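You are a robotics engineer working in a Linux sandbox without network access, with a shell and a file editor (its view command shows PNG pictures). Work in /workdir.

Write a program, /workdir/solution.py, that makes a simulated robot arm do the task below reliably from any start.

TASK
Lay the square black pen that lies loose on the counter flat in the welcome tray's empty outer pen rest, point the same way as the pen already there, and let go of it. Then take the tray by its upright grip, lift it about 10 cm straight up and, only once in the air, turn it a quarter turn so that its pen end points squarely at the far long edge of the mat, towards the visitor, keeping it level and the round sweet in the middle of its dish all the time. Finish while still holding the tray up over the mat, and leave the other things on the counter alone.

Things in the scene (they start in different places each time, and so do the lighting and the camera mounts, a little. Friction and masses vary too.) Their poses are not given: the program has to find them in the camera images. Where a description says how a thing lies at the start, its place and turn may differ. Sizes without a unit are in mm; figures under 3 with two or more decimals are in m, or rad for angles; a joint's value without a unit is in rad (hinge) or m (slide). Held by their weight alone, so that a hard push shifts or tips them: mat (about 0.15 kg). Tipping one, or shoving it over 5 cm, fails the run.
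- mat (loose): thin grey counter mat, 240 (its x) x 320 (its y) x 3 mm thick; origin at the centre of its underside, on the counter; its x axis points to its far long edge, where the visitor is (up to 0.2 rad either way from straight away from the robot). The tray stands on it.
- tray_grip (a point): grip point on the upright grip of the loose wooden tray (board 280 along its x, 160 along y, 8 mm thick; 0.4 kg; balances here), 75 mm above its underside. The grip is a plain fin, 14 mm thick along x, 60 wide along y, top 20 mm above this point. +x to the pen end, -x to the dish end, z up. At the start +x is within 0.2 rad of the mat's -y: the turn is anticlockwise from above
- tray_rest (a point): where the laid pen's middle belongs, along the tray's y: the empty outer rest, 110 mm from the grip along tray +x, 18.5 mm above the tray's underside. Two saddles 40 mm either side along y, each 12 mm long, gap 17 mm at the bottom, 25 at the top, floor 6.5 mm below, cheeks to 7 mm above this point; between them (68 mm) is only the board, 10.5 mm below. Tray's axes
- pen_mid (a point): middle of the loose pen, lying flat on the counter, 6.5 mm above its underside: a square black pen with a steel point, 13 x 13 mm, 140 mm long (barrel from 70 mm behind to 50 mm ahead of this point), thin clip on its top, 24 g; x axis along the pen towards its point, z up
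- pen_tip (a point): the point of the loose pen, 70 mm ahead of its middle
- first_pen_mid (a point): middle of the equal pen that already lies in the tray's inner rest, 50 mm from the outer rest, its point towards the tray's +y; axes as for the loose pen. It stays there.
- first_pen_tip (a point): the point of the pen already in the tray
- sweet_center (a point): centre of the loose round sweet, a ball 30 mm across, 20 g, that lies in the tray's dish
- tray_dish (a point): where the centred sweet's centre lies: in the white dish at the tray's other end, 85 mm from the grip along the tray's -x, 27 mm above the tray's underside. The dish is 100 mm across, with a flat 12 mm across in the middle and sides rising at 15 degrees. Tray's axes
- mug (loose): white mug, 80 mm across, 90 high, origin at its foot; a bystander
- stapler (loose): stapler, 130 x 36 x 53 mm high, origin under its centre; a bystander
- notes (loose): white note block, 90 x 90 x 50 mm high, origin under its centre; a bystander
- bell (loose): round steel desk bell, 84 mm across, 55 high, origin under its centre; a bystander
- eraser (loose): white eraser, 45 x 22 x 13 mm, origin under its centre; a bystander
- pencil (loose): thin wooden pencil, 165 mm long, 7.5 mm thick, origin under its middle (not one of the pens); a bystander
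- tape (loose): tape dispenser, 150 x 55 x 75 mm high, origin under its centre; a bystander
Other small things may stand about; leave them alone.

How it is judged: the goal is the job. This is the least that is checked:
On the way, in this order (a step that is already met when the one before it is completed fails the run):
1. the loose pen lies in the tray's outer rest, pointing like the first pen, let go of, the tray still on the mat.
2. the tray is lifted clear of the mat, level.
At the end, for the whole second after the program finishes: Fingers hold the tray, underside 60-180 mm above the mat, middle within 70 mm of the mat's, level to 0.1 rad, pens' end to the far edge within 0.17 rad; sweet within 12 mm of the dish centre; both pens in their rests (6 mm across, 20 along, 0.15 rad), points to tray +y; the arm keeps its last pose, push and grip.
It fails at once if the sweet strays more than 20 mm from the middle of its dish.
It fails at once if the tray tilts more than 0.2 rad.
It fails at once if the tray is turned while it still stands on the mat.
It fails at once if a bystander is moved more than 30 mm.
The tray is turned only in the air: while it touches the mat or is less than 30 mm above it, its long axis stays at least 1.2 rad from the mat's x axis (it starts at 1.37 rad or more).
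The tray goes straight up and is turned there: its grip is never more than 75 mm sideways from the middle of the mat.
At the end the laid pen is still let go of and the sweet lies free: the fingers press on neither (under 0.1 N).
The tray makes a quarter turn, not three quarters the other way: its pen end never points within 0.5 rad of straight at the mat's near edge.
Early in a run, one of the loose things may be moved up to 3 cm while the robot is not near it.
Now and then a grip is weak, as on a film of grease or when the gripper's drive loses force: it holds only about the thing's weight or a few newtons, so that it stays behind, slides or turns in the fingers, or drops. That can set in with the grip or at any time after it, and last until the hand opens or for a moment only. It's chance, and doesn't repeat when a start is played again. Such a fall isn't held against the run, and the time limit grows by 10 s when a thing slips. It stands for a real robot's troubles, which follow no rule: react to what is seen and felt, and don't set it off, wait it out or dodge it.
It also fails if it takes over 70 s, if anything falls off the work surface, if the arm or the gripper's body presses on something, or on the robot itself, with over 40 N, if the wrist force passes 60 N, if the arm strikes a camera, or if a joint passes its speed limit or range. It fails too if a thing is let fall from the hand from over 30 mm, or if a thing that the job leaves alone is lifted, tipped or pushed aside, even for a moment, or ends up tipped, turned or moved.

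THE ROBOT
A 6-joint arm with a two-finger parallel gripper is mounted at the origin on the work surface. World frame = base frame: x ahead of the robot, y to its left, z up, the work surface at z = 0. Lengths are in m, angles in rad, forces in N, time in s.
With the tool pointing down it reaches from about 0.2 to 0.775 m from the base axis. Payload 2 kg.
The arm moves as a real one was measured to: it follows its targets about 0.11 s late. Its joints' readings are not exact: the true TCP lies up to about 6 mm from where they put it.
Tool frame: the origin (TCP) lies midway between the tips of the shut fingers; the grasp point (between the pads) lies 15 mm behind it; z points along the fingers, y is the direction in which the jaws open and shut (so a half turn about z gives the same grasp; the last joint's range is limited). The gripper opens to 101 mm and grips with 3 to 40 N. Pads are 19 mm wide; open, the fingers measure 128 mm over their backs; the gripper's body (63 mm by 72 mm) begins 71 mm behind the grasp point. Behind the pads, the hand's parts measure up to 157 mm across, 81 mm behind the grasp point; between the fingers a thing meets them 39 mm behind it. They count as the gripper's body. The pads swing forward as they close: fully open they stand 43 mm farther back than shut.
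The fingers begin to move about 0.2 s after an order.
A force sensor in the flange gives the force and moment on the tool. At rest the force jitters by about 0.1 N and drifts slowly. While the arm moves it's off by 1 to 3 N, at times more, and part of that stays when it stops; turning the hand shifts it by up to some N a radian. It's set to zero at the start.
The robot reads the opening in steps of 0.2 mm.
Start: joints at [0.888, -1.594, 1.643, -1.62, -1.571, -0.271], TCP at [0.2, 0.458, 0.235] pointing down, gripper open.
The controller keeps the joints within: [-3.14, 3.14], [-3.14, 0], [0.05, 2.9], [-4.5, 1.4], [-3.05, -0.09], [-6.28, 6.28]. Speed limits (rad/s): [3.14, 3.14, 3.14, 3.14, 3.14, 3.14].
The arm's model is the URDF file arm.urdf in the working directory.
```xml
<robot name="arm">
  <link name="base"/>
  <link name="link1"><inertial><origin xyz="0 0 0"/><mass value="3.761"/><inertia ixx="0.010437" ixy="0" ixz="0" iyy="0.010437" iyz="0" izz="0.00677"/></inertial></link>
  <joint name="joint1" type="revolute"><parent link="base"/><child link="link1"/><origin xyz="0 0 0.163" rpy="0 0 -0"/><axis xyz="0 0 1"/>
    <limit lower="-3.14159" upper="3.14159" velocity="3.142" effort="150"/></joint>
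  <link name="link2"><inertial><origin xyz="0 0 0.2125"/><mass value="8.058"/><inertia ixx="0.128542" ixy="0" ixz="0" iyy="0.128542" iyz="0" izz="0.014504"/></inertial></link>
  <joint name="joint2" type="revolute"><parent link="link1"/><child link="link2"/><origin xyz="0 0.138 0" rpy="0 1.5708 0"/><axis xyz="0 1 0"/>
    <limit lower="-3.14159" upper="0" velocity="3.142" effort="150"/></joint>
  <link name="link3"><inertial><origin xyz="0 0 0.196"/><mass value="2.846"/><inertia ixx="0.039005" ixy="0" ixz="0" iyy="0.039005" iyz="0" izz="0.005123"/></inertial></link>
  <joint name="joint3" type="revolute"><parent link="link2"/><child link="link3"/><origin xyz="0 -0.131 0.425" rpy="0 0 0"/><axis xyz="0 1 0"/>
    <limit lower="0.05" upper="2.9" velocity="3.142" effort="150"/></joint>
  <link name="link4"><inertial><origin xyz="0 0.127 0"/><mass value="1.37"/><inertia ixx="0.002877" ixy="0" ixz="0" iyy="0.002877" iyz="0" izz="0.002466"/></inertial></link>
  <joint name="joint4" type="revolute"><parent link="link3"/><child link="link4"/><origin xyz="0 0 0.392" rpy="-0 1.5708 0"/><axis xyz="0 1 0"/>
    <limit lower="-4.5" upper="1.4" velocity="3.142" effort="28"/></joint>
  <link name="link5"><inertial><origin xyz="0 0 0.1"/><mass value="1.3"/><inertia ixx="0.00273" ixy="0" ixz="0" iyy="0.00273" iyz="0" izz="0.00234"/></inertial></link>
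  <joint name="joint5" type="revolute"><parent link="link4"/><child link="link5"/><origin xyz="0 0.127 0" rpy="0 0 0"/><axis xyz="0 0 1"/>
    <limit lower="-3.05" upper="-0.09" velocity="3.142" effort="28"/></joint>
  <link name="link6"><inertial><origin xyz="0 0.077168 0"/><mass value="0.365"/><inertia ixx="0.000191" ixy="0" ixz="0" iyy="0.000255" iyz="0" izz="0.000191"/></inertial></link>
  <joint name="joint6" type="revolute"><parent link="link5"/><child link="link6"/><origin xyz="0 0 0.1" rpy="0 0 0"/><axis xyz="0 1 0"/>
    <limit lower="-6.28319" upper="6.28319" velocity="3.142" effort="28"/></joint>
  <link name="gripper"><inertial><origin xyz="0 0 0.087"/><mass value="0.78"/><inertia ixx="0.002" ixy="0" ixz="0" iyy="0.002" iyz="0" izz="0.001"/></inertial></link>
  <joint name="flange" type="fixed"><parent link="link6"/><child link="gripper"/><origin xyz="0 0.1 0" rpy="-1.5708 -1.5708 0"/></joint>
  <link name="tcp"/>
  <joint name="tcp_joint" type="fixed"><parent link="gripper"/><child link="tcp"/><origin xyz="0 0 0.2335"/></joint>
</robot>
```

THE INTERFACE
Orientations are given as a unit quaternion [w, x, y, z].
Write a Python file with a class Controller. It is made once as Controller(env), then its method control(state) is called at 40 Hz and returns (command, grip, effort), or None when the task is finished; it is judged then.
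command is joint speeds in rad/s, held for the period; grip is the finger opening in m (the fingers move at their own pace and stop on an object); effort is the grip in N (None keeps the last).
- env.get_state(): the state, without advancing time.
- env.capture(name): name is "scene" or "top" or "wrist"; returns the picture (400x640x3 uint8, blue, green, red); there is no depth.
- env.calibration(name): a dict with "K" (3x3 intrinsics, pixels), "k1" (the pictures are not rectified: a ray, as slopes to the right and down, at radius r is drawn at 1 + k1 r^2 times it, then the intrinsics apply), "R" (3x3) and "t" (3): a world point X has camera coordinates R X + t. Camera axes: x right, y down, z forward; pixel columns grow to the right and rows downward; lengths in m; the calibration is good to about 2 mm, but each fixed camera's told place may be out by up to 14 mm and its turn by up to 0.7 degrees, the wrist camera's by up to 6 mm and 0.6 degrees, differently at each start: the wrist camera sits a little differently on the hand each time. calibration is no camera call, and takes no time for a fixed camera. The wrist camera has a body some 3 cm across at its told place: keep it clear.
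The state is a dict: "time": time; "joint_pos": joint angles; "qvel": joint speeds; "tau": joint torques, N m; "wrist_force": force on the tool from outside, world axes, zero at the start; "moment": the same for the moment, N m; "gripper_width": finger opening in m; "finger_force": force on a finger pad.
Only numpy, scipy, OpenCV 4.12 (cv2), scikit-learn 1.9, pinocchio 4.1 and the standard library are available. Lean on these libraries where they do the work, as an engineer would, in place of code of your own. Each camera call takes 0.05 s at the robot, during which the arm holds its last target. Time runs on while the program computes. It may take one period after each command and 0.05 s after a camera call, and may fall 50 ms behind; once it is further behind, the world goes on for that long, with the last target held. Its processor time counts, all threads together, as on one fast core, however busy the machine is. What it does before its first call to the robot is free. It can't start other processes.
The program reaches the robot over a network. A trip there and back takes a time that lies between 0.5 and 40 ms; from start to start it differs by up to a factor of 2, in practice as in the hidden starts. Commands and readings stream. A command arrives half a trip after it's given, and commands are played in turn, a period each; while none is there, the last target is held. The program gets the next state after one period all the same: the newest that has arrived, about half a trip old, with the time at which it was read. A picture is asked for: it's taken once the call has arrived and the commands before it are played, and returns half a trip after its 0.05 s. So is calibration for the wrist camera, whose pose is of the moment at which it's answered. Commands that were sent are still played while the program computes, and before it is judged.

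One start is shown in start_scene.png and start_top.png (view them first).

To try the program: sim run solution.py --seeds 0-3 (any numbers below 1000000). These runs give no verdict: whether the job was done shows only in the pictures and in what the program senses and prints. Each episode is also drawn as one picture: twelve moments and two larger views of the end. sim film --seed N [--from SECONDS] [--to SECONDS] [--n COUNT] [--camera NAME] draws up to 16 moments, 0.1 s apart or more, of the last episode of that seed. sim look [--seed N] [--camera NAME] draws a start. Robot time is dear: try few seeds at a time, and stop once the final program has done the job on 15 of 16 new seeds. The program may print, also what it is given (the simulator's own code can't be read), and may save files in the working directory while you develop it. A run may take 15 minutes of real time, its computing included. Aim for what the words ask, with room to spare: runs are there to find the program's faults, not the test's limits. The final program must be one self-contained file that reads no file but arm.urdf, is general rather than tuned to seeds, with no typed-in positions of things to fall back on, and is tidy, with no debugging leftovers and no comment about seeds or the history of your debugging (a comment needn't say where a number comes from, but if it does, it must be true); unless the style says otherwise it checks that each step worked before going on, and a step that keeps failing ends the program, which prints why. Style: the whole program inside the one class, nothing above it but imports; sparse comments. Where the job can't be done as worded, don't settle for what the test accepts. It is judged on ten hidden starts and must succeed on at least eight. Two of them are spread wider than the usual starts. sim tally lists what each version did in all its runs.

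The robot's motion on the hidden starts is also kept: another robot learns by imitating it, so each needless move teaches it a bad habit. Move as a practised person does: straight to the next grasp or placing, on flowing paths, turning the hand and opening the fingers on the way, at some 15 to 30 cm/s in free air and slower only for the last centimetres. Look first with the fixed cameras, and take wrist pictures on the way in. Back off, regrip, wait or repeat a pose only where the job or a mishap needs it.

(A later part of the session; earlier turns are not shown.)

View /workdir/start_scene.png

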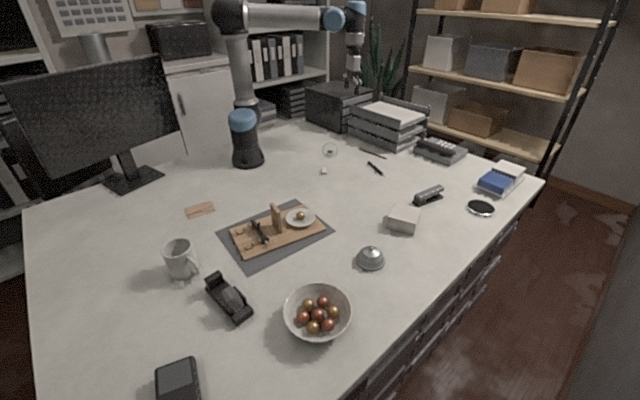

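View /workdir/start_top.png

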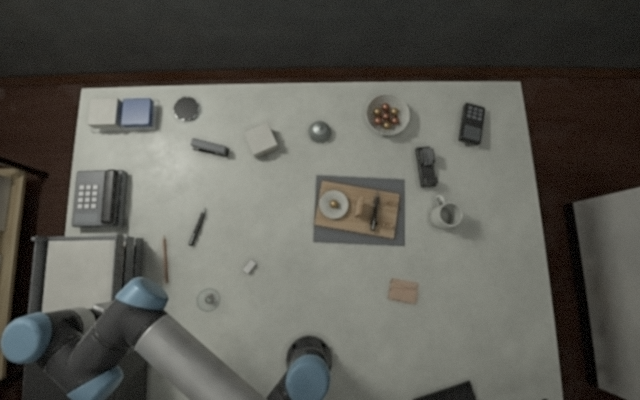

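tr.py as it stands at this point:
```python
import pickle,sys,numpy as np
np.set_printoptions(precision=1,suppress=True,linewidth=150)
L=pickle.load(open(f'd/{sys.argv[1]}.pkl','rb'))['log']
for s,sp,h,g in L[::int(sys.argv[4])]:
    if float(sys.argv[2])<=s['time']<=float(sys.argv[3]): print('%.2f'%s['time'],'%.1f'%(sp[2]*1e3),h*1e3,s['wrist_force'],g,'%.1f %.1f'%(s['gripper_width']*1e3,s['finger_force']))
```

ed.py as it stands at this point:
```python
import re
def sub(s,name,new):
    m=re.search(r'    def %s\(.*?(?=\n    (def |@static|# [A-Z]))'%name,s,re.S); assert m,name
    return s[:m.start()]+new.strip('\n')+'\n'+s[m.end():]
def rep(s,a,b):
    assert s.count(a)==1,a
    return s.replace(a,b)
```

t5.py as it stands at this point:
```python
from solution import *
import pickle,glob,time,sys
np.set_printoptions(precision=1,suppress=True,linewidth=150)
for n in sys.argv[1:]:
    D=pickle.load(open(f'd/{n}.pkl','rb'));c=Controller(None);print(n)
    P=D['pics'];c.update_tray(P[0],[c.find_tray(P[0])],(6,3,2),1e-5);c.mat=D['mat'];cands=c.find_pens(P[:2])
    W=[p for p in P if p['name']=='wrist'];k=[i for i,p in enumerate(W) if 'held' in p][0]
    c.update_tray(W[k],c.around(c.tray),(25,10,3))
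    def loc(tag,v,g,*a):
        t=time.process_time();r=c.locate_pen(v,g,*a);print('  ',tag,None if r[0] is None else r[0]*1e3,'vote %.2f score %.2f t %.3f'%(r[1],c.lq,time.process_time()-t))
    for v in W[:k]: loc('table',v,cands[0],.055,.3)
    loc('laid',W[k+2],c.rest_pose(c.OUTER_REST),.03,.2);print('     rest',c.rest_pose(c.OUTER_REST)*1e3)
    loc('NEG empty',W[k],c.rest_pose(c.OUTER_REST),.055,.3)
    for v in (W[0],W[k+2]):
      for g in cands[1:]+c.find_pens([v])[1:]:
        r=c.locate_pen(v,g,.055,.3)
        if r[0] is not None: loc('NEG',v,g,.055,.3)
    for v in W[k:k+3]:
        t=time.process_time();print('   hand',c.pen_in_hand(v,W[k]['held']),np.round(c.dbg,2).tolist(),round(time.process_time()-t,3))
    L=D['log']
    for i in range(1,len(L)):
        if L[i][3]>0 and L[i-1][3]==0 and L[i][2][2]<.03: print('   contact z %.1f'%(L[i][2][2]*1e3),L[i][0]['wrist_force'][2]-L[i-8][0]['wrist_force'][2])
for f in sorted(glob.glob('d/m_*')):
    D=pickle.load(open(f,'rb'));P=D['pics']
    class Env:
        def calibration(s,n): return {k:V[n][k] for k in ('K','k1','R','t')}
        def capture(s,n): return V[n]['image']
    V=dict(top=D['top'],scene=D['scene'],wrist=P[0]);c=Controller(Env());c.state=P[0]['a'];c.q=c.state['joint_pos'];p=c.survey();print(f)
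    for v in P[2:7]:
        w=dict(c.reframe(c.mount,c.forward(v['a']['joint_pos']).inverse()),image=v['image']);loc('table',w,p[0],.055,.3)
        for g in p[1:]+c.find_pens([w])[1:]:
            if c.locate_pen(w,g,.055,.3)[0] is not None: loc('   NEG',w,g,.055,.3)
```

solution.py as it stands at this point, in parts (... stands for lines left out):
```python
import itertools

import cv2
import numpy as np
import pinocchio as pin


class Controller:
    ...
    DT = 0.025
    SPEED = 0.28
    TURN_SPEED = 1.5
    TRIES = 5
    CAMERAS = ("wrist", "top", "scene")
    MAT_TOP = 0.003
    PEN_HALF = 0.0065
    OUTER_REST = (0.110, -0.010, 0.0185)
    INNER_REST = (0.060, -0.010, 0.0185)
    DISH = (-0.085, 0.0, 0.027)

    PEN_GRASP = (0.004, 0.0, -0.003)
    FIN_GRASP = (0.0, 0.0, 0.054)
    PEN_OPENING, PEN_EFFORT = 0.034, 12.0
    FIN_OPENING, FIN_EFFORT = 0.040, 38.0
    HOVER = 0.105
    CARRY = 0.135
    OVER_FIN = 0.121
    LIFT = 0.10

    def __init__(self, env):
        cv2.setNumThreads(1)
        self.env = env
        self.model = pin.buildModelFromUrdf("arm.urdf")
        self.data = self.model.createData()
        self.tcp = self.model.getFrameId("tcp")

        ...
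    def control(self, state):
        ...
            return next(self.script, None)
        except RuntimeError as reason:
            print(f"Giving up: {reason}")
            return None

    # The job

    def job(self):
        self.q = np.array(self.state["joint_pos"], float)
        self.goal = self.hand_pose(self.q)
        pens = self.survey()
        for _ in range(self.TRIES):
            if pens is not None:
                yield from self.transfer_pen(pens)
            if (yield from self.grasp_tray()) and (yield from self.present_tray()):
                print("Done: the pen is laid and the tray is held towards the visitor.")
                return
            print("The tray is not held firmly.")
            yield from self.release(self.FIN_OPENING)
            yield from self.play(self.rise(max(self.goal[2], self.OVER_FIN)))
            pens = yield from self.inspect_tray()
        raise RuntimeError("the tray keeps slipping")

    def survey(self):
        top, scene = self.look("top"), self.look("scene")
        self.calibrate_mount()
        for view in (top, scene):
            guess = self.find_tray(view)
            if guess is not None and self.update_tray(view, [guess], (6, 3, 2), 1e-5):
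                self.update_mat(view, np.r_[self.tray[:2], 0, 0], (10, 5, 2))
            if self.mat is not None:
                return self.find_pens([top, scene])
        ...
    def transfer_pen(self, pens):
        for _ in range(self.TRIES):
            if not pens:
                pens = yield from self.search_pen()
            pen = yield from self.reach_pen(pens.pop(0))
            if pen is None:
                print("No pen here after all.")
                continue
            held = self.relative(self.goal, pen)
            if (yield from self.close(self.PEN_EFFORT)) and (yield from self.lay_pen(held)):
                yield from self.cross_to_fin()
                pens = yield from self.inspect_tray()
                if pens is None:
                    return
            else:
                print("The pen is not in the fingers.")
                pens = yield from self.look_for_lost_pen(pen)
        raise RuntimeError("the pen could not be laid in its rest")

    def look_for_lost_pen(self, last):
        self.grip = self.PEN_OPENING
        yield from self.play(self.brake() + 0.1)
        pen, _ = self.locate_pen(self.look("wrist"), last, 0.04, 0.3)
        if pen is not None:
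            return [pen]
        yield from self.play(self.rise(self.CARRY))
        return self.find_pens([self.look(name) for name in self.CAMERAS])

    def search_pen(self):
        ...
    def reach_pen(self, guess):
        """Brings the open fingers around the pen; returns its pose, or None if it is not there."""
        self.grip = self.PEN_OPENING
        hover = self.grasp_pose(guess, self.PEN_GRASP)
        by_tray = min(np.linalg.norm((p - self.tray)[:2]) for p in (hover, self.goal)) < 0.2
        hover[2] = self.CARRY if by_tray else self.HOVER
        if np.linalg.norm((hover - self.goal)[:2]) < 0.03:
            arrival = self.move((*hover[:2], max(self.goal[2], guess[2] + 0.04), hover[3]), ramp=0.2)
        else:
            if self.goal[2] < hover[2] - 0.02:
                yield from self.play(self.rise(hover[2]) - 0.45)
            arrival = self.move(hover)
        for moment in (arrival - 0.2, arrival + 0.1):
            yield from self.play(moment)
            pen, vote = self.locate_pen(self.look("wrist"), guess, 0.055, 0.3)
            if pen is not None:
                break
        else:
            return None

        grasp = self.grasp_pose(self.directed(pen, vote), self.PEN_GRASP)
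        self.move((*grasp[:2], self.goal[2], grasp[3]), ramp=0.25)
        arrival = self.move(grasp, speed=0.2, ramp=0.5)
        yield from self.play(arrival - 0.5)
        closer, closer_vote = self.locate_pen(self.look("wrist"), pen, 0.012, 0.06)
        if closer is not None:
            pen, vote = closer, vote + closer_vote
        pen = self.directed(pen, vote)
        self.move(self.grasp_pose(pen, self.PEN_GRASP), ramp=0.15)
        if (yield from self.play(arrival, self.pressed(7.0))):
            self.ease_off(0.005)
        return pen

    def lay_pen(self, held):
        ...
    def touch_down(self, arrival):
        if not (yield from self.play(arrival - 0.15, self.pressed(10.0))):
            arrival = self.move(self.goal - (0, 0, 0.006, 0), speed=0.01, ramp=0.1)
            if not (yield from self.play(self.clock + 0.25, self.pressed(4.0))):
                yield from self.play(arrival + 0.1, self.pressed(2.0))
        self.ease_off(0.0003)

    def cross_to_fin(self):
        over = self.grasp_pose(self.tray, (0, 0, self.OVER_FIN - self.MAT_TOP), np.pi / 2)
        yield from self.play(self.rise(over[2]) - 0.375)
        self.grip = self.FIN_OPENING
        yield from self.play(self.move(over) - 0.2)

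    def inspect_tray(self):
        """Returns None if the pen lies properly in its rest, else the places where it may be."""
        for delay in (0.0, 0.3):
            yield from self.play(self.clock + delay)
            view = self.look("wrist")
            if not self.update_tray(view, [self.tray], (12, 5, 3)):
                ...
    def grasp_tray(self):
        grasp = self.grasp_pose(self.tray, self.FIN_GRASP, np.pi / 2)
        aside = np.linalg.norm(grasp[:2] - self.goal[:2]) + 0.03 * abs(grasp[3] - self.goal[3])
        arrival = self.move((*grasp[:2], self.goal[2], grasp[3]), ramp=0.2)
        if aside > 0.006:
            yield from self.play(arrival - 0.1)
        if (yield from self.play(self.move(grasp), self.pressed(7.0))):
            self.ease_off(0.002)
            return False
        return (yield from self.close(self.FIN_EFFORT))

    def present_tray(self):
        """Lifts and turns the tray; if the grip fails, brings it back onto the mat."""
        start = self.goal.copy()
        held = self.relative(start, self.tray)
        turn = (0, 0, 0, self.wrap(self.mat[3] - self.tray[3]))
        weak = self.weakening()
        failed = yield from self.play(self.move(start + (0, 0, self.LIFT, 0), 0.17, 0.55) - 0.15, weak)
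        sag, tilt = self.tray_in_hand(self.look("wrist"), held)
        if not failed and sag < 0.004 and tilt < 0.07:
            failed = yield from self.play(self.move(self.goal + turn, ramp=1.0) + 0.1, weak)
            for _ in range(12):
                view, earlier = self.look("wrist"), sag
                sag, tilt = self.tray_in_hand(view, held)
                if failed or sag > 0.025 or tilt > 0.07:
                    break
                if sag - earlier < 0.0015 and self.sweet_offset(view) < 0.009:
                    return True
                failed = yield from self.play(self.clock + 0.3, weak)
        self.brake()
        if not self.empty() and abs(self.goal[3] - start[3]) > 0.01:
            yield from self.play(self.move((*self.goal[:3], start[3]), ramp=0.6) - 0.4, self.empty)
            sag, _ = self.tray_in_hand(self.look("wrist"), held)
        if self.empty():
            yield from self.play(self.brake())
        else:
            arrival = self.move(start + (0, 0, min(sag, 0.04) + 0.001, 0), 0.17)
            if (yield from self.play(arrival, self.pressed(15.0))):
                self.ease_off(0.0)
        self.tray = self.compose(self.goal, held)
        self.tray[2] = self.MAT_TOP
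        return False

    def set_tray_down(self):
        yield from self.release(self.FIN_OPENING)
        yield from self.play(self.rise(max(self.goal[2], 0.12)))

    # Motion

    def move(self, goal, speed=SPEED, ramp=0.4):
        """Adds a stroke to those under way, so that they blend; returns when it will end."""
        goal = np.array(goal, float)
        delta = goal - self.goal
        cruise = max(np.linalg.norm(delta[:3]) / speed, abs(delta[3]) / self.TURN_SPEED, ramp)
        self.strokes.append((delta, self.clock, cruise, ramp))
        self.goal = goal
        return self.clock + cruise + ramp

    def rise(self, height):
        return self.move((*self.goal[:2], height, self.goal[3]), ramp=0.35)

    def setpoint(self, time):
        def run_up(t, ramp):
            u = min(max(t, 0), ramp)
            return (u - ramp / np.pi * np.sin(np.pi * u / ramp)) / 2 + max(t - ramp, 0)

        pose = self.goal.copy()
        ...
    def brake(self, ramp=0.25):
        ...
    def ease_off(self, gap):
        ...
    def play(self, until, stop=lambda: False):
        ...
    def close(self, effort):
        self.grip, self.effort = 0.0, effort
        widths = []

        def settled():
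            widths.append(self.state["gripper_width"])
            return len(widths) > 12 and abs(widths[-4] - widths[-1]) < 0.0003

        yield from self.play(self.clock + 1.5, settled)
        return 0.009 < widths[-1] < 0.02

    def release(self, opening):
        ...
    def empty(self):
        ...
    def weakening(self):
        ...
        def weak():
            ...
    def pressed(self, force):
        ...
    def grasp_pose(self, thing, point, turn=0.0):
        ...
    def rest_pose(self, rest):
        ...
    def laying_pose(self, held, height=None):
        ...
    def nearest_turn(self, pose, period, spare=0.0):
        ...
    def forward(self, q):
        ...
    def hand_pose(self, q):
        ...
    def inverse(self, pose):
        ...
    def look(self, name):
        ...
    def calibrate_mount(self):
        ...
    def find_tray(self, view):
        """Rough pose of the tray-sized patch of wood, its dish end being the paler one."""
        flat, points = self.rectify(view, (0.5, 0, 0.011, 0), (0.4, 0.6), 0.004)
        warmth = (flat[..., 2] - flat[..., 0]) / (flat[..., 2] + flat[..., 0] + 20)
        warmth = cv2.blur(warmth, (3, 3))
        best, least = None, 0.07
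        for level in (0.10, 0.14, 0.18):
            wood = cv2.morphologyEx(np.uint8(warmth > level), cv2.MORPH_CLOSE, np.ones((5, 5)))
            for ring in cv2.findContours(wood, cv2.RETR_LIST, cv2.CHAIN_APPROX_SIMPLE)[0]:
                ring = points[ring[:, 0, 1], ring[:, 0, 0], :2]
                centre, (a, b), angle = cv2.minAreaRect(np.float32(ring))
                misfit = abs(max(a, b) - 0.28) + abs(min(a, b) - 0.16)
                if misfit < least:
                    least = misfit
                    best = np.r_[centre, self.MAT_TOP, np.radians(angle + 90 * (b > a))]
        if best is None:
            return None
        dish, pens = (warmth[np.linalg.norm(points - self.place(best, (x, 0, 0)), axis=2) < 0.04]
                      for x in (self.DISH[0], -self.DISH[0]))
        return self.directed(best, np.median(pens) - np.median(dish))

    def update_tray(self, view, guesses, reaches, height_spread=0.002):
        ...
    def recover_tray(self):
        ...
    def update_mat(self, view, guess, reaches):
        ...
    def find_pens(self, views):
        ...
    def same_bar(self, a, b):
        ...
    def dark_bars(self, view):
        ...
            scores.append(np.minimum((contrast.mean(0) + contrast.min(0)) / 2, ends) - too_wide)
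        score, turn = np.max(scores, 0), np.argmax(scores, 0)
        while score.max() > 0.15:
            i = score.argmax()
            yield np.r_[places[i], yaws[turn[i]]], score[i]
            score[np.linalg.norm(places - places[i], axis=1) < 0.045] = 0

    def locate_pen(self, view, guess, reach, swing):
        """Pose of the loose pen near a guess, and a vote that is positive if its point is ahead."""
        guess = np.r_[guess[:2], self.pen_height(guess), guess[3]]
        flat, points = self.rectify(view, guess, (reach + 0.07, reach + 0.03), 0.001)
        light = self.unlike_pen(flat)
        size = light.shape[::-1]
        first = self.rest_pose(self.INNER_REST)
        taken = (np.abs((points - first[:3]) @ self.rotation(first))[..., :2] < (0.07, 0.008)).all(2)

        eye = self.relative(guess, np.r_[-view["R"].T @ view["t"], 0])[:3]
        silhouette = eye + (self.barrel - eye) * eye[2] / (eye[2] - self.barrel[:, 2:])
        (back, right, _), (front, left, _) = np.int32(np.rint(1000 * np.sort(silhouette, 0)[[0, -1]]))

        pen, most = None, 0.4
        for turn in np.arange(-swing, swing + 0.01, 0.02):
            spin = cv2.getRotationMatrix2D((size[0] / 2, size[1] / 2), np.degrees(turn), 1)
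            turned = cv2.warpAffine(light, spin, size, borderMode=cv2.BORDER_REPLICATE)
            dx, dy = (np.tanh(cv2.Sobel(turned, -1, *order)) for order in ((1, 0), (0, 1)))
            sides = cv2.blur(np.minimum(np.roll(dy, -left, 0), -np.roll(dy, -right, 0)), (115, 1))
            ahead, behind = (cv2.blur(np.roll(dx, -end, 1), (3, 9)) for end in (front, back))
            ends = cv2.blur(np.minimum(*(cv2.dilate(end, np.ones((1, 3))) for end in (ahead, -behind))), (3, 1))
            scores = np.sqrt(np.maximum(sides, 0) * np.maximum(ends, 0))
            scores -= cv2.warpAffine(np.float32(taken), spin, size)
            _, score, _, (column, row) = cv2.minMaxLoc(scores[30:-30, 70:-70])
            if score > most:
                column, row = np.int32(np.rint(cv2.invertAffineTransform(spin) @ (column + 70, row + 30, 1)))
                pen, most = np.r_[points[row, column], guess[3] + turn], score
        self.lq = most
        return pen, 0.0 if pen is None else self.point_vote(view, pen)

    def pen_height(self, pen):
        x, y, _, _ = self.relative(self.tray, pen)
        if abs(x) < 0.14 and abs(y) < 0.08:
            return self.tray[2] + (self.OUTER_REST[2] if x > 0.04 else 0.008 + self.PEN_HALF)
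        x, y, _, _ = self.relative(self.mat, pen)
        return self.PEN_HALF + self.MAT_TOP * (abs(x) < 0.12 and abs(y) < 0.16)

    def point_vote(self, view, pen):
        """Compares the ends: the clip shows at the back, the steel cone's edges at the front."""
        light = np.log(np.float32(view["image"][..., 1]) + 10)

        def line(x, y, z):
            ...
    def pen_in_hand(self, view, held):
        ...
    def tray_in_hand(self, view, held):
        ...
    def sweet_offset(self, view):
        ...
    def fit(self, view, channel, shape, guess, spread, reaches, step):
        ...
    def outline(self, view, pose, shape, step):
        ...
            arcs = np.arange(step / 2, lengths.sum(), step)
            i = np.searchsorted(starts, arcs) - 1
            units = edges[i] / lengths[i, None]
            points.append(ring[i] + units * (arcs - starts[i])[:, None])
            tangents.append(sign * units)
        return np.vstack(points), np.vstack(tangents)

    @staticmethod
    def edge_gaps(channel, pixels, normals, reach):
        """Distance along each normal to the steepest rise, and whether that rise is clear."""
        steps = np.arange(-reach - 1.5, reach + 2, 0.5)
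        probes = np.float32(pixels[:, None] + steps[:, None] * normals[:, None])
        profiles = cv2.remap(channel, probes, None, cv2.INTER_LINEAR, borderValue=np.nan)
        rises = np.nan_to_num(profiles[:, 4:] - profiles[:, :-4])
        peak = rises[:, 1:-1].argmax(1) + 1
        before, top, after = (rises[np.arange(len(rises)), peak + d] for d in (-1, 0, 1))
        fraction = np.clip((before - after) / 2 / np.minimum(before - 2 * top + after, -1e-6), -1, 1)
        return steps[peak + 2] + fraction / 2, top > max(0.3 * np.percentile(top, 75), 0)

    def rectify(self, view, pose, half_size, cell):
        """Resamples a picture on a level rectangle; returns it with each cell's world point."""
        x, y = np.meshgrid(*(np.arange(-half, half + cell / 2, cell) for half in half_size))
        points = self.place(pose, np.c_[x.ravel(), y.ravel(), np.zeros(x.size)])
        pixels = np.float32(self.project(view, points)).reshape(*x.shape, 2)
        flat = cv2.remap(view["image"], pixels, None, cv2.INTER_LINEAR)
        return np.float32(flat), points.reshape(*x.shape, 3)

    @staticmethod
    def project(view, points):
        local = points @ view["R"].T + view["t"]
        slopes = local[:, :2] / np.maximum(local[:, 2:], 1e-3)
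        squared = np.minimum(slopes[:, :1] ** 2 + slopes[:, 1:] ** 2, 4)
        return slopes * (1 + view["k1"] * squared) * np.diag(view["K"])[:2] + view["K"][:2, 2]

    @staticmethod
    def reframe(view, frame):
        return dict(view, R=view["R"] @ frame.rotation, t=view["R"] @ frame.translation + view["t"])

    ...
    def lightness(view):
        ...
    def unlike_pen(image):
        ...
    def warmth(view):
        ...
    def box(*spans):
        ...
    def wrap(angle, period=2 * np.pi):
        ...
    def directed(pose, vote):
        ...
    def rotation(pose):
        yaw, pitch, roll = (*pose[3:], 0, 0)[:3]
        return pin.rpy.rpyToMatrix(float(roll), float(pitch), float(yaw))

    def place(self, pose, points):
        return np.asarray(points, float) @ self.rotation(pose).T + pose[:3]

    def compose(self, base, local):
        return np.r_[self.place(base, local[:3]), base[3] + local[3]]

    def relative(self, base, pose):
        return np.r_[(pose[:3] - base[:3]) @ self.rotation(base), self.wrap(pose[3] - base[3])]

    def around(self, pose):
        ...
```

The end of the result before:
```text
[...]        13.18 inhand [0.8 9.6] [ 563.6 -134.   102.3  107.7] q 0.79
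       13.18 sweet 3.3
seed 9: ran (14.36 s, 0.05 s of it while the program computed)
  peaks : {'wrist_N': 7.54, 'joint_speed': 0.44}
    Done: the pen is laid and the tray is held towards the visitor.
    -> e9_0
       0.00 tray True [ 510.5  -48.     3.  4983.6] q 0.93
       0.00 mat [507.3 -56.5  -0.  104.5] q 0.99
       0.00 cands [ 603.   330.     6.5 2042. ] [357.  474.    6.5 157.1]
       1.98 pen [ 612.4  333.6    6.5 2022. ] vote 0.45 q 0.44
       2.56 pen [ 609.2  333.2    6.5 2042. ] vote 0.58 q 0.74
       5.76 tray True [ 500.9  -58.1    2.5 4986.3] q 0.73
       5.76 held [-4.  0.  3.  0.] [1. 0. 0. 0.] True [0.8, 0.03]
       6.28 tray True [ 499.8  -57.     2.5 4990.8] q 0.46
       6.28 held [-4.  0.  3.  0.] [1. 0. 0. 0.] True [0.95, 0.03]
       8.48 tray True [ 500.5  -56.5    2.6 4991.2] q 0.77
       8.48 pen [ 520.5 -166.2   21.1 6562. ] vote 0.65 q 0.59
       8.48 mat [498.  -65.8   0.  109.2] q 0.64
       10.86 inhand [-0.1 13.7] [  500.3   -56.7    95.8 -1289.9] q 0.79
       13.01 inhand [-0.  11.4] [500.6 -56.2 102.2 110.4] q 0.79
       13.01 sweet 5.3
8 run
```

```bash
cd /workdir; grep drawn out.txt | tail -3; cp $(grep 'seed 7 drawn' out.txt | awk '{print $NF}') pics/last.png; python tr.py e7_0 9.5 12.8 3; python - <<'E'
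import pickle,cv2,numpy as np
I=[[p for p in pickle.load(open(f'd/{n}.pkl','rb'))['pics'] if p['name']=='wrist'][0]['image'] for n in ('e4_0','e7_0','e8_0','e9_0')]
cv2.imwrite('pics/f.png',np.vstack([np.hstack(I[:2]),np.hstack(I[2:])]))
E
```

View /workdir/pics/last.png

View /workdir/pics/f.png

```text
seed 7 drawn, picture: /workdir/pics/film_24_7.png
seed 8 drawn, picture: /workdir/pics/film_24_8.png
seed 9 drawn, picture: /workdir/pics/film_24_9.png
9.53 57.7 [  620.2   -67.3    57.7 -3122. ] [-6.4  0.6 -0.1] 0.0 31.9 0.0
9.61 57.7 [  620.2   -67.3    57.7 -3122. ] [-6.2  0.4  0.1] 0.0 22.4 0.0
9.68 57.7 [  620.3   -67.2    57.8 -3121.9] [-12.    3.   14.6] 0.0 13.5 22.3
9.76 57.7 [  620.4   -67.3    58.  -3121.9] [-7.2  0.9  3.2] 0.0 13.0 35.1
9.83 57.9 [  620.4   -67.3    58.  -3121.9] [-7.   1.   2.9] 0.0 13.0 35.1
9.91 59.2 [  620.3   -67.3    58.  -3121.9] [-6.1  0.5  0.1] 0.0 13.2 28.0
9.98 62.6 [  620.1   -67.3    58.3 -3121.9] [-5.9  0.2 -2.4] 0.0 13.5 23.0
10.06 68.5 [  620.    -67.3    60.3 -3122. ] [-6.1  0.7 -2.5] 0.0 13.5 22.7
10.13 77.1 [  619.9   -67.3    64.4 -3122. ] [-5.9  0.1 -6.9] 0.0 13.0 38.6
10.21 87.9 [  619.8   -67.2    71.  -3122. ] [-6.7  0.6 -5.2] 0.0 13.0 37.9
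10.28 100.2 [  619.8   -67.2    80.2 -3122. ] [-6.1  1.  -4.4] 0.0 13.0 38.0
10.36 113.0 [  619.9   -67.2    91.4 -3122. ] [-6.9  0.3 -4.7] 0.0 13.0 38.0
10.43 125.4 [  620.    -67.3   103.7 -3122. ] [-5.8  0.3 -3.7] 0.0 13.0 38.0
10.51 136.6 [  620.1   -67.3   116.3 -3122. ] [-6.5 -0.3 -3.6] 0.0 13.0 38.0
10.58 145.6 [  620.1   -67.3   128.2 -3122. ] [-6.2  0.7 -2.7] 0.0 13.0 38.0
10.66 152.0 [  620.2   -67.3   138.7 -3122. ] [-6.5  0.9 -2.5] 0.0 13.0 38.0
10.73 155.8 [  620.2   -67.3   146.8 -3121.9] [-6.5  0.4 -3.2] 0.0 13.0 38.0
10.86 157.9 [  620.2   -67.3   154.7 -3122. ] [-6.4  0.4 -2.6] 0.0 13.0 38.0
10.93 158.0 [  620.1   -67.3   156.4 -3122. ] [-5.8  0.7 -3.8] 0.0 13.0 38.0
11.01 154.0 [  620.1   -67.3   157.4 -3122. ] [-5.8  0.7 -3.3] 0.0 13.0 38.0
11.08 145.9 [  620.1   -67.3   155.9 -3122. ] [-6.   0.8 -3.3] 0.0 13.0 38.0
11.16 134.6 [  620.3   -67.3   150.7 -3121.9] [-6.2  0.4 -2.8] 0.0 13.0 38.0
11.23 122.0 [  620.2   -67.3   141.7 -3121.9] [-7.   0.5 -2.7] 0.0 13.0 38.0
11.31 109.3 [  620.2   -67.3   130.2 -3121.9] [-6.4 -0.4 -2.9] 0.0 13.0 38.0
11.38 96.5 [  620.1   -67.3   117.7 -3122. ] [-6.3  0.2 -4.3] 0.0 13.0 38.0
11.46 84.4 [  620.1   -67.3   105.  -3122. ] [-5.8  0.4 -3.9] 0.0 13.0 38.0
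11.53 74.7 [  620.    -67.3    92.5 -3122. ] [-7.3  0.1 -3.9] 0.0 13.0 38.0
11.61 68.5 [  619.9   -67.2    81.3 -3122. ] [-5.9 -0.3 -3.6] 0.0 13.0 38.0
11.68 65.8 [  619.8   -67.2    72.9 -3122. ] [-6.2  0.3 -4.1] 0.0 13.0 38.0
11.76 65.3 [  619.7   -67.2    67.7 -3122. ] [-6.3  0.  -4. ] 0.0 13.0 38.0
11.83 65.3 [  619.8   -67.2    65.6 -3122. ] [-6.   0.4 -4.4] 0.04 13.0 38.0
11.91 65.3 [  619.9   -67.2    65.  -3122. ] [-6.4  0.7 -3.6] 0.04 13.0 38.0
11.98 65.3 [  619.9   -67.2    64.9 -3122. ] [-6.2  0.4 -3.8] 0.04 13.0 38.0
12.06 65.3 [  620.1   -67.3    65.1 -3122. ] [-6.2  0.6 -0. ] 0.04 18.0 0.0
12.13 65.7 [  620.2   -67.3    65.3 -3122. ] [-6.4  0.3  0.5] 0.04 27.6 0.0
12.21 68.6 [  620.1   -67.3    65.4 -3122. ] [-6.1  0.4  0.3] 0.04 37.1 0.0
12.28 75.2 [  620.1   -67.3    66.8 -3122. ] [-5.6  0.4 -0.8] 0.04 39.9 0.0
12.36 85.3 [  620.    -67.3    71.  -3122. ] [-6.   0.1 -1.1] 0.04 39.9 0.0
12.43 97.1 [  620.    -67.3    78.7 -3122. ] [-7.   0.2 -0.7] 0.04 39.9 0.0
12.51 108.0 [  620.1   -67.3    89.1 -3122. ] [-6.9  0.3 -0.3] 0.04 39.9 0.0
12.58 115.9 [  620.3   -67.3   100.3 -3122. ] [-6.3 -0.3 -0.8] 0.04 39.9 0.0
12.66 120.0 [  620.4   -67.4   110.1 -3121.9] [-6.1  1.3  0.1] 0.04 39.9 0.0
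12.73 121.0 [  620.5   -67.4   116.7 -3121.9] [-6.4  0.6  0.5] 0.04 39.9 0.0
```

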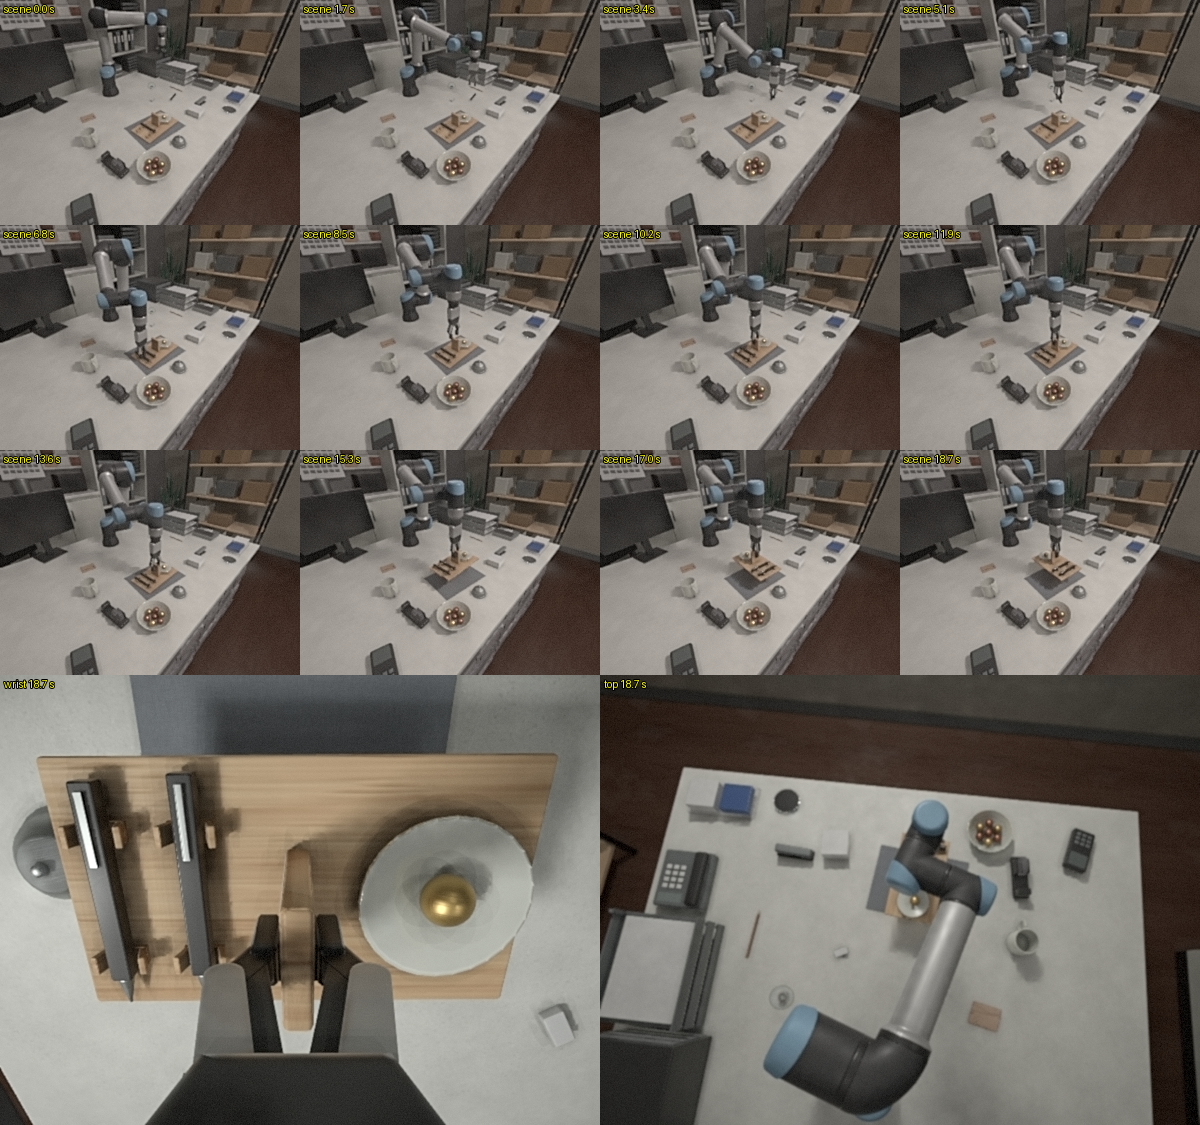

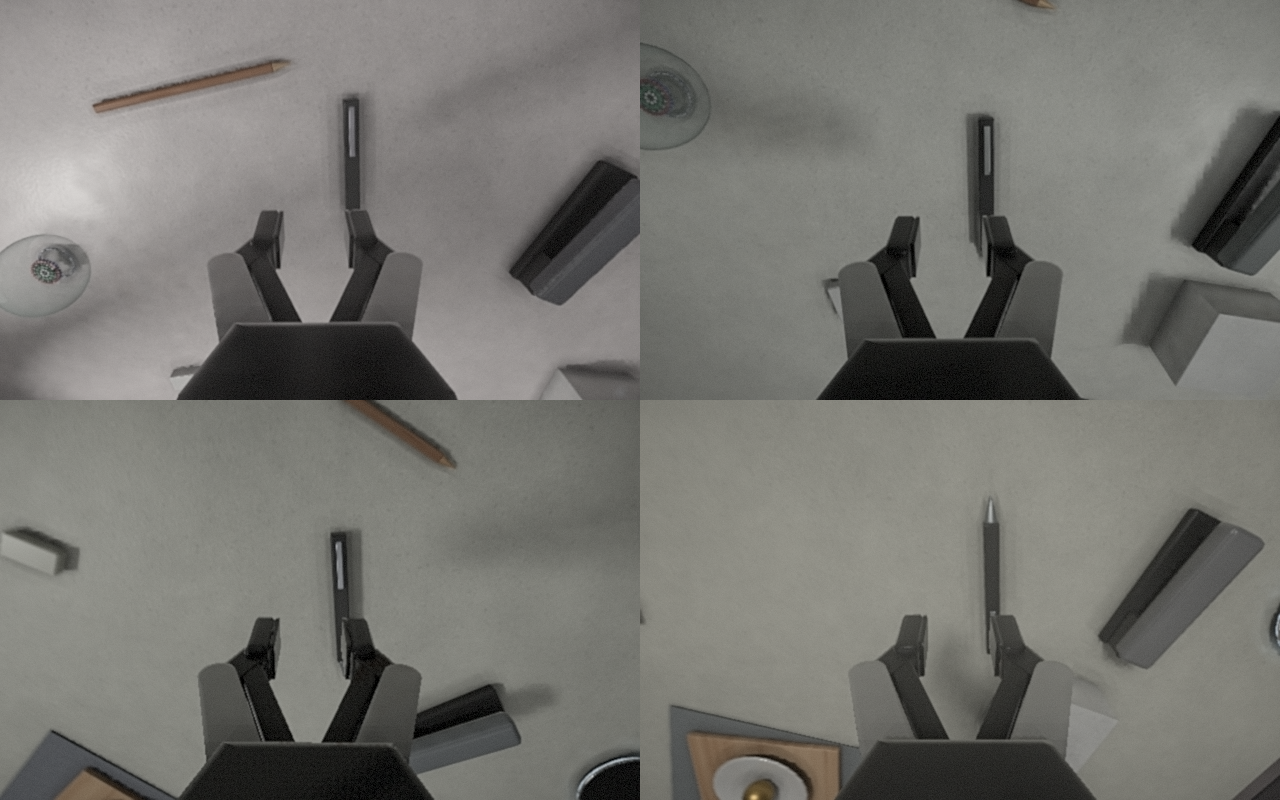

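```bash
cd /workdir; python - <<'E'
from ed import *
s=open('solution.py').read()
s=rep(s,"0.034, 12.0","0.030, 12.0")
s=sub(s,'job','''
    def job(self):
        self.q = np.array(self.state["joint_pos"], float)
        self.goal = self.hand_pose(self.q)
        yield from self.transfer_pen(self.survey())
        for _ in range(self.TRIES):
            if (yield from self.grasp_tray()) and (yield from self.present_tray()):
                print("Done: the pen is laid and the tray is held towards the visitor.")
                return
            print("The tray is not held firmly.")
            astride = self.holding()
            yield from self.release(self.FIN_OPENING)
            if not astride:
                yield from self.play(self.rise(max(self.goal[2], self.OVER_FIN)))
            pens = yield from self.inspect_tray()
            if pens is not None:
                yield from self.play(self.rise(self.CARRY))
                yield from self.transfer_pen(pens)
        raise RuntimeError("the tray keeps slipping")
''')
s=rep(s,'''        for moment in (arrival - 0.2, arrival + 0.1):
            yield from self.play(moment)
            pen, vote = self.locate_pen(self.look("wrist"), guess, 0.055, 0.3)
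            if pen is not None:
''','''        for moment, turns in ((arrival - 0.2, (0,)), (arrival + 0.1, (0, 0.6, -0.6, 1.25, -1.25))):
            yield from self.play(moment)
            view = self.look("wrist")
            tries = (self.locate_pen(view, guess + (0, 0, 0, turn), 0.055, 0.3) for turn in turns)
            pen, vote = next((found for found in tries if found[0] is not None), (None, 0.0))
            if pen is not None:
''')
s=rep(s,"        self.move((*grasp[:2], self.goal[2], grasp[3]), ramp=0.25)\n","        yield from self.play(self.move((*grasp[:2], self.goal[2], grasp[3]), ramp=0.25) - 0.5)\n")
s=rep(s,"pen, 0.012, 0.06)","pen, 0.02, 0.12)")
s=rep(s,"vote + closer_vote","vote / 2 + closer_vote")
s=sub(s,'present_tray','''
    def present_tray(self):
        """Lifts and turns the tray; if the grip fails, brings it back onto the mat."""
        start = self.goal.copy()
        held = self.relative(start, self.tray)
        turn = self.wrap(self.mat[3] - self.tray[3])
        firm = 0.75 * max(self.state["finger_force"], 0.85 * self.FIN_EFFORT)
        weak = self.weaker_than(firm)
        failed = yield from self.play(self.move(start + (0, 0, self.LIFT, 0), 0.17, 0.55) - 0.15, weak)
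        sag, tilt = self.tray_in_hand(self.look("wrist"), held)
        if not failed and sag < self.MAX_SAG and tilt < self.MAX_TILT:
            arrival = self.move(self.goal + (0, 0, sag, turn), ramp=0.4 + 0.4 * abs(turn))
            failed = yield from self.play(arrival + 0.1, weak)
            for _ in range(12):
                view, earlier = self.look("wrist"), sag
                sag, tilt = self.tray_in_hand(view, held)
                if failed or sag > self.MAX_SAG or tilt > self.MAX_TILT:
                    break
                steady = sag - earlier < 0.0015 and self.state["finger_force"] > firm
                if steady and self.sweet_offset(view) < 0.01:
                    self.check_result(view)
                    return True
                failed = yield from self.play(self.clock + 0.3, weak)
            else:
                raise RuntimeError("the sweet does not come to rest in the middle of its dish")
        yield from self.put_tray_back(start, held, sag)
        return False

    def check_result(self, view):
        if abs(self.wrap(self.tray[3] - self.mat[3])) > 0.1:
            raise RuntimeError("the tray has not turned with the hand")
        for rest in (self.OUTER_REST, self.INNER_REST):
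            barrel, _ = self.rectify(view, self.rest_pose(rest), (0.045, 0.003), 0.001)
            if np.mean(self.woodiness(barrel) > 0.14) > 0.3:
                raise RuntimeError("a pen has left its rest")

    def put_tray_back(self, start, held, sag):
        self.brake()
        if self.holding() and abs(self.goal[3] - start[3]) > 0.01:
            yield from self.play(self.move((*self.goal[:3], start[3]), ramp=0.6) - 0.4, self.empty)
            sag, _ = self.tray_in_hand(self.look("wrist"), held)
        if self.holding():
            landed = self.pressed(15.0)
            arrival = self.move(start + (0, 0, min(sag, 0.04) + 0.0005, 0), 0.17)
            if (yield from self.play(arrival, lambda: landed() or self.empty())):
                self.ease_off(0.0)
        else:
            yield from self.play(self.brake())
        self.tray = self.compose(self.goal, held)
        self.tray[2] = self.MAT_TOP
''')
s=sub(s,'weakening','''
    def holding(self):
        return 0.008 <= self.state["gripper_width"] < 0.02

    def weaker_than(self, force):
        """Makes a test for the grip staying below `force` for more than a moment."""
        recent = collections.deque([np.inf], maxlen=12)

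        def weak():
            recent.append(self.state["finger_force"])
            return max(recent) < force or self.empty()

        return weak
''')
s=rep(s,"import itertools","import collections\nimport itertools")
s=rep(s,"        return 0.009 < widths[-1] < 0.02","        return self.holding()")
s=rep(s,"    LIFT = 0.10\n","    LIFT = 0.10\n    MAX_SAG, MAX_TILT = 0.02, 0.07\n")
s=rep(s,'''        warmth = (flat[..., 2] - flat[..., 0]) / (flat[..., 2] + flat[..., 0] + 20)
        warmth = cv2.blur(warmth, (3, 3))
''','''        warmth = cv2.blur(self.woodiness(flat), (3, 3))
''')
s=rep(s,'''    @staticmethod
    def warmth(view):''','''    @staticmethod
    def woodiness(image):
        return (image[..., 2] - image[..., 0]) / (image[..., 2] + image[..., 0] + 20)

    @staticmethod
    def warmth(view):''')
s=sub(s,'grasp_pose','''
    def pen_grasp(self, pen):
        return self.nearest_turn(self.compose(pen, (*self.PEN_GRASP, 0)), np.pi)

    def fin_grasp(self):
        return self.nearest_turn(self.compose(self.tray, (*self.FIN_GRASP, np.pi / 2)), np.pi, spare=1.8)
''')
s=rep(s,"self.grasp_pose(guess, self.PEN_GRASP)","self.pen_grasp(guess)")
s=rep(s,"self.grasp_pose(self.directed(pen, vote), self.PEN_GRASP)","self.pen_grasp(self.directed(pen, vote))")
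s=rep(s,"self.grasp_pose(pen, self.PEN_GRASP)","self.pen_grasp(pen)")
s=rep(s,"self.grasp_pose(self.tray, self.FIN_GRASP, np.pi / 2)","self.fin_grasp()")
s=sub(s,'cross_to_fin','''
    def cross_to_fin(self):
        x, y, _, yaw = self.fin_grasp()
        yield from self.play(self.rise(self.OVER_FIN) - 0.375)
        self.grip = self.FIN_OPENING
        yield from self.play(self.move((x, y, self.OVER_FIN, yaw)) - 0.2)
''')
s=sub(s,'locate_pen','''
    def locate_pen(self, view, guess, reach, swing):
        """Pose of the loose pen near a guess, and a vote that is positive if its point is ahead."""
        guess = np.r_[guess[:2], self.pen_height(guess), guess[3]]
        flat, points = self.rectify(view, guess, (reach + 0.07, reach + 0.03), 0.001)
        camera = -view["R"].T @ view["t"]
        first_pen = (np.abs(self.local(self.rest_pose(self.INNER_REST), points)) < (0.07, 0.008, 1)).all(2)
        hidden = self.behind_fingers(view["hand"], camera, points)
        layers = np.float32(np.dstack([self.unlike_pen(flat), first_pen, hidden]))
        size = hidden.shape[::-1]

        eye = self.local(guess, camera)
        silhouette = eye + (self.barrel - eye) * eye[2] / (eye[2] - self.barrel[:, 2:])
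        (back, right, _), (front, left, _) = np.int32(np.rint(1000 * np.sort(silhouette, 0)[[0, -1]]))

        pen, most = None, 0.4
        for turn in np.arange(-swing, swing + 0.01, 0.02):
            spin = cv2.getRotationMatrix2D((size[0] / 2, size[1] / 2), np.degrees(turn), 1)
            light, first_pen, hidden = cv2.split(cv2.warpAffine(layers, spin, size, borderMode=cv2.BORDER_REPLICATE))
            dx, dy = (np.tanh(cv2.Sobel(light, -1, *order)) for order in ((1, 0), (0, 1)))
            dy *= 1 - hidden
            sides = cv2.blur(np.minimum(np.roll(dy, -left, 0), -np.roll(dy, -right, 0)), (115, 1))
            ends = [np.roll(np.maximum(s * dx, 1.6 * hidden - 1), -end, 1) for s, end in ((1, front), (-1, back))]
            ends = np.minimum(*(cv2.dilate(cv2.blur(end, (3, 9)), np.ones((1, 3))) for end in ends))
            scores = np.sqrt(np.maximum(sides, 0) * np.maximum(cv2.blur(ends, (3, 1)), 0)) - first_pen
            _, score, _, (column, row) = cv2.minMaxLoc(scores[30:-30, 70:-70])
            if score > most:
                column, row = np.int32(np.rint(cv2.invertAffineTransform(spin) @ (column + 70, row + 30, 1)))
                pen, most = np.r_[points[row, column], guess[3] + turn], score
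        self.lq = most
        return pen, 0.0 if pen is None else self.point_vote(view, pen)

    def behind_fingers(self, hand, camera, points):
        eye, points = self.local(hand, camera), self.local(hand, points)
        x, y, _ = np.moveaxis(eye + (points - eye) * eye[2] / (eye[2] - points[..., 2:]), -1, 0)
        return (x < 0.01) & (abs(y) > self.state["gripper_width"] / 2 - 0.001) & (abs(y) < 0.06)
''')
s=rep(s,"    def compose(","    def local(self, pose, points):\n        return (points - pose[:3]) @ self.rotation(pose)\n\n    def compose(")
s=rep(s,"np.r_[(pose[:3] - base[:3]) @ self.rotation(base),","np.r_[self.local(base, pose[:3]),")
open('solution.py','w').write(s)
E
cat > t6.py <<'E'
from solution import *
import pickle,glob,time,sys
np.set_printoptions(precision=1,suppress=True,linewidth=150)
for n in sys.argv[1:]:
    D=pickle.load(open(f'd/{n}.pkl','rb'));c=Controller(None);print(n);c.state=dict(gripper_width=.034)
    P=D['pics'];c.update_tray(P[0],[c.find_tray(P[0])],(6,3,2),1e-5);c.mat=D['mat'];cands=c.find_pens(P[:2])
    W=[p for p in P if p['name']=='wrist'];k=[i for i,p in enumerate(W) if 'held' in p][0]
    c.update_tray(W[k],c.around(c.tray),(25,10,3))
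    def loc(tag,v,g,*a):
        t=time.process_time();r=c.locate_pen(v,g,*a);print('  ',tag,None if r[0] is None else c.relative(g,r[0])*1e3,'vote %.2f score %.2f t %.3f'%(r[1],c.lq,time.process_time()-t))
    for v in W[:k]: loc('table',v,cands[0],.055,.3)
    c.state=dict(gripper_width=.04);loc('laid',W[k+2],c.rest_pose(c.OUTER_REST),.04,.2)
    c.tray=D['tray'];c.state=dict(gripper_width=.013);loc('astride',W[-1],c.rest_pose(c.OUTER_REST),.04,.2)
    print('   wood',[round(float(np.mean(c.woodiness(c.rectify(W[-1],c.rest_pose(r),(.045,.003),.001)[0])>.14)),2) for r in (c.OUTER_REST,c.INNER_REST,(.085,0,.018))])
E
OMP_NUM_THREADS=1 python t6.py e0_0 e1_0 e2_1 e3_1 e4_0 e5_0 e6_0 e7_0 e8_0 e9_0
```

```text
e0_0
   table [13.  1.  0. 20.] vote -0.21 score 0.75 t 0.043
   table [ 15.   1.   0. -20.] vote -0.59 score 0.68 t 0.040
   laid [1. 0. 0. 0.] vote 0.61 score 0.61 t 0.023
   astride [1. 0. 0. 0.] vote 0.73 score 0.79 t 0.025
   wood [0.0, 0.0, 1.0]
e1_0
   table [-12. -19.   0.  40.] vote -0.50 score 0.52 t 0.042
   table [-13. -18.   0.  40.] vote -0.70 score 0.44 t 0.039
   table [-13. -17.   0.  40.] vote -0.57 score 0.61 t 0.039
   laid [ 0. -1.  0.  0.] vote 0.57 score 0.73 t 0.023
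   astride [  0.  -4.   0. -20.] vote 0.72 score 0.85 t 0.022
   wood [0.01, 0.0, 1.0]
e2_1
   table [ 9.  6.  0. 40.] vote -0.55 score 0.75 t 0.040
   table [ 8.  7.  0. 40.] vote -0.53 score 0.67 t 0.038
   laid [1. 2. 0. 0.] vote 0.61 score 0.72 t 0.023
   astride [ 2. -1.  0.  0.] vote 0.58 score 0.86 t 0.022
   wood [0.01, 0.0, 1.0]
e3_1
   table [ -5.  -9.   0. -20.] vote -0.41 score 0.64 t 0.042
   table [ -4. -10.   0. -60.] vote -0.97 score 0.59 t 0.043
   laid [-1.  0.  0.  0.] vote 0.77 score 0.68 t 0.026
   astride [-2. -1.  0.  0.] vote 0.59 score 0.65 t 0.023
   wood [0.01, 0.0, 1.0]
e4_0
   table [ 3. -9.  0. 20.] vote -0.64 score 0.62 t 0.040
   table [ 1. -9.  0. 20.] vote -0.62 score 0.79 t 0.038
   table [ 2. -8.  0. 20.] vote -0.64 score 0.74 t 0.040
   laid [ 1.  1.  0. 20.] vote 0.04 score 0.57 t 0.023
   astride [ 1. -4.  0.  0.] vote 0.54 score 0.78 t 0.022
   wood [0.14, 0.0, 1.0]
e5_0
   table [ 8.  1.  0. 40.] vote -0.53 score 0.82 t 0.040
   table [ 7.  2.  0. 40.] vote -0.58 score 0.75 t 0.037
   laid [ 0. -1.  0.  0.] vote 0.57 score 0.72 t 0.022
   astride [ 0. -2.  0.  0.] vote 0.60 score 0.86 t 0.023
   wood [0.04, 0.0, 1.0]
e6_0
   table [ -5.  -4.   0. -20.] vote -0.50 score 0.82 t 0.038
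   table [ -4.  -4.   0. -20.] vote -0.59 score 0.68 t 0.038
   laid [-2.  0.  0.  0.] vote 0.50 score 0.61 t 0.021
   astride [-1. -1.  0.  0.] vote 0.81 score 0.82 t 0.022
   wood [0.0, 0.0, 1.0]
e7_0
   table [  3. -13.   0.   0.] vote -1.34 score 0.59 t 0.038
   table [  2. -13.   0. -20.] vote -0.57 score 0.78 t 0.037
   table [  2. -12.   0. -20.] vote -0.65 score 0.80 t 0.036
   laid [1. 0. 0. 0.] vote 0.60 score 0.74 t 0.021
   astride [  1.  10.   0. -20.] vote 0.03 score 0.58 t 0.021
   wood [0.13, 0.0, 1.0]
e8_0
   table [ -4. -17.   0. -40.] vote -0.24 score 0.61 t 0.037
   table [ -3. -16.   0. -40.] vote -0.55 score 0.80 t 0.036
   laid [1. 0. 0. 0.] vote 0.63 score 0.71 t 0.020
   astride [ 0. -3.  0.  0.] vote 0.55 score 0.82 t 0.019
   wood [0.0, 0.0, 1.0]
e9_0
   table [ -2. -10.   0.   0.] vote 0.38 score 0.61 t 0.038
   table [ 0. -7.  0.  0.] vote 0.59 score 0.74 t 0.037
   laid [-1.  1.  0.  0.] vote 0.67 score 0.53 t 0.021
   astride [-1. -2.  0.  0.] vote 0.56 score 0.78 t 0.021
   wood [0.02, 0.0, 1.0]
```

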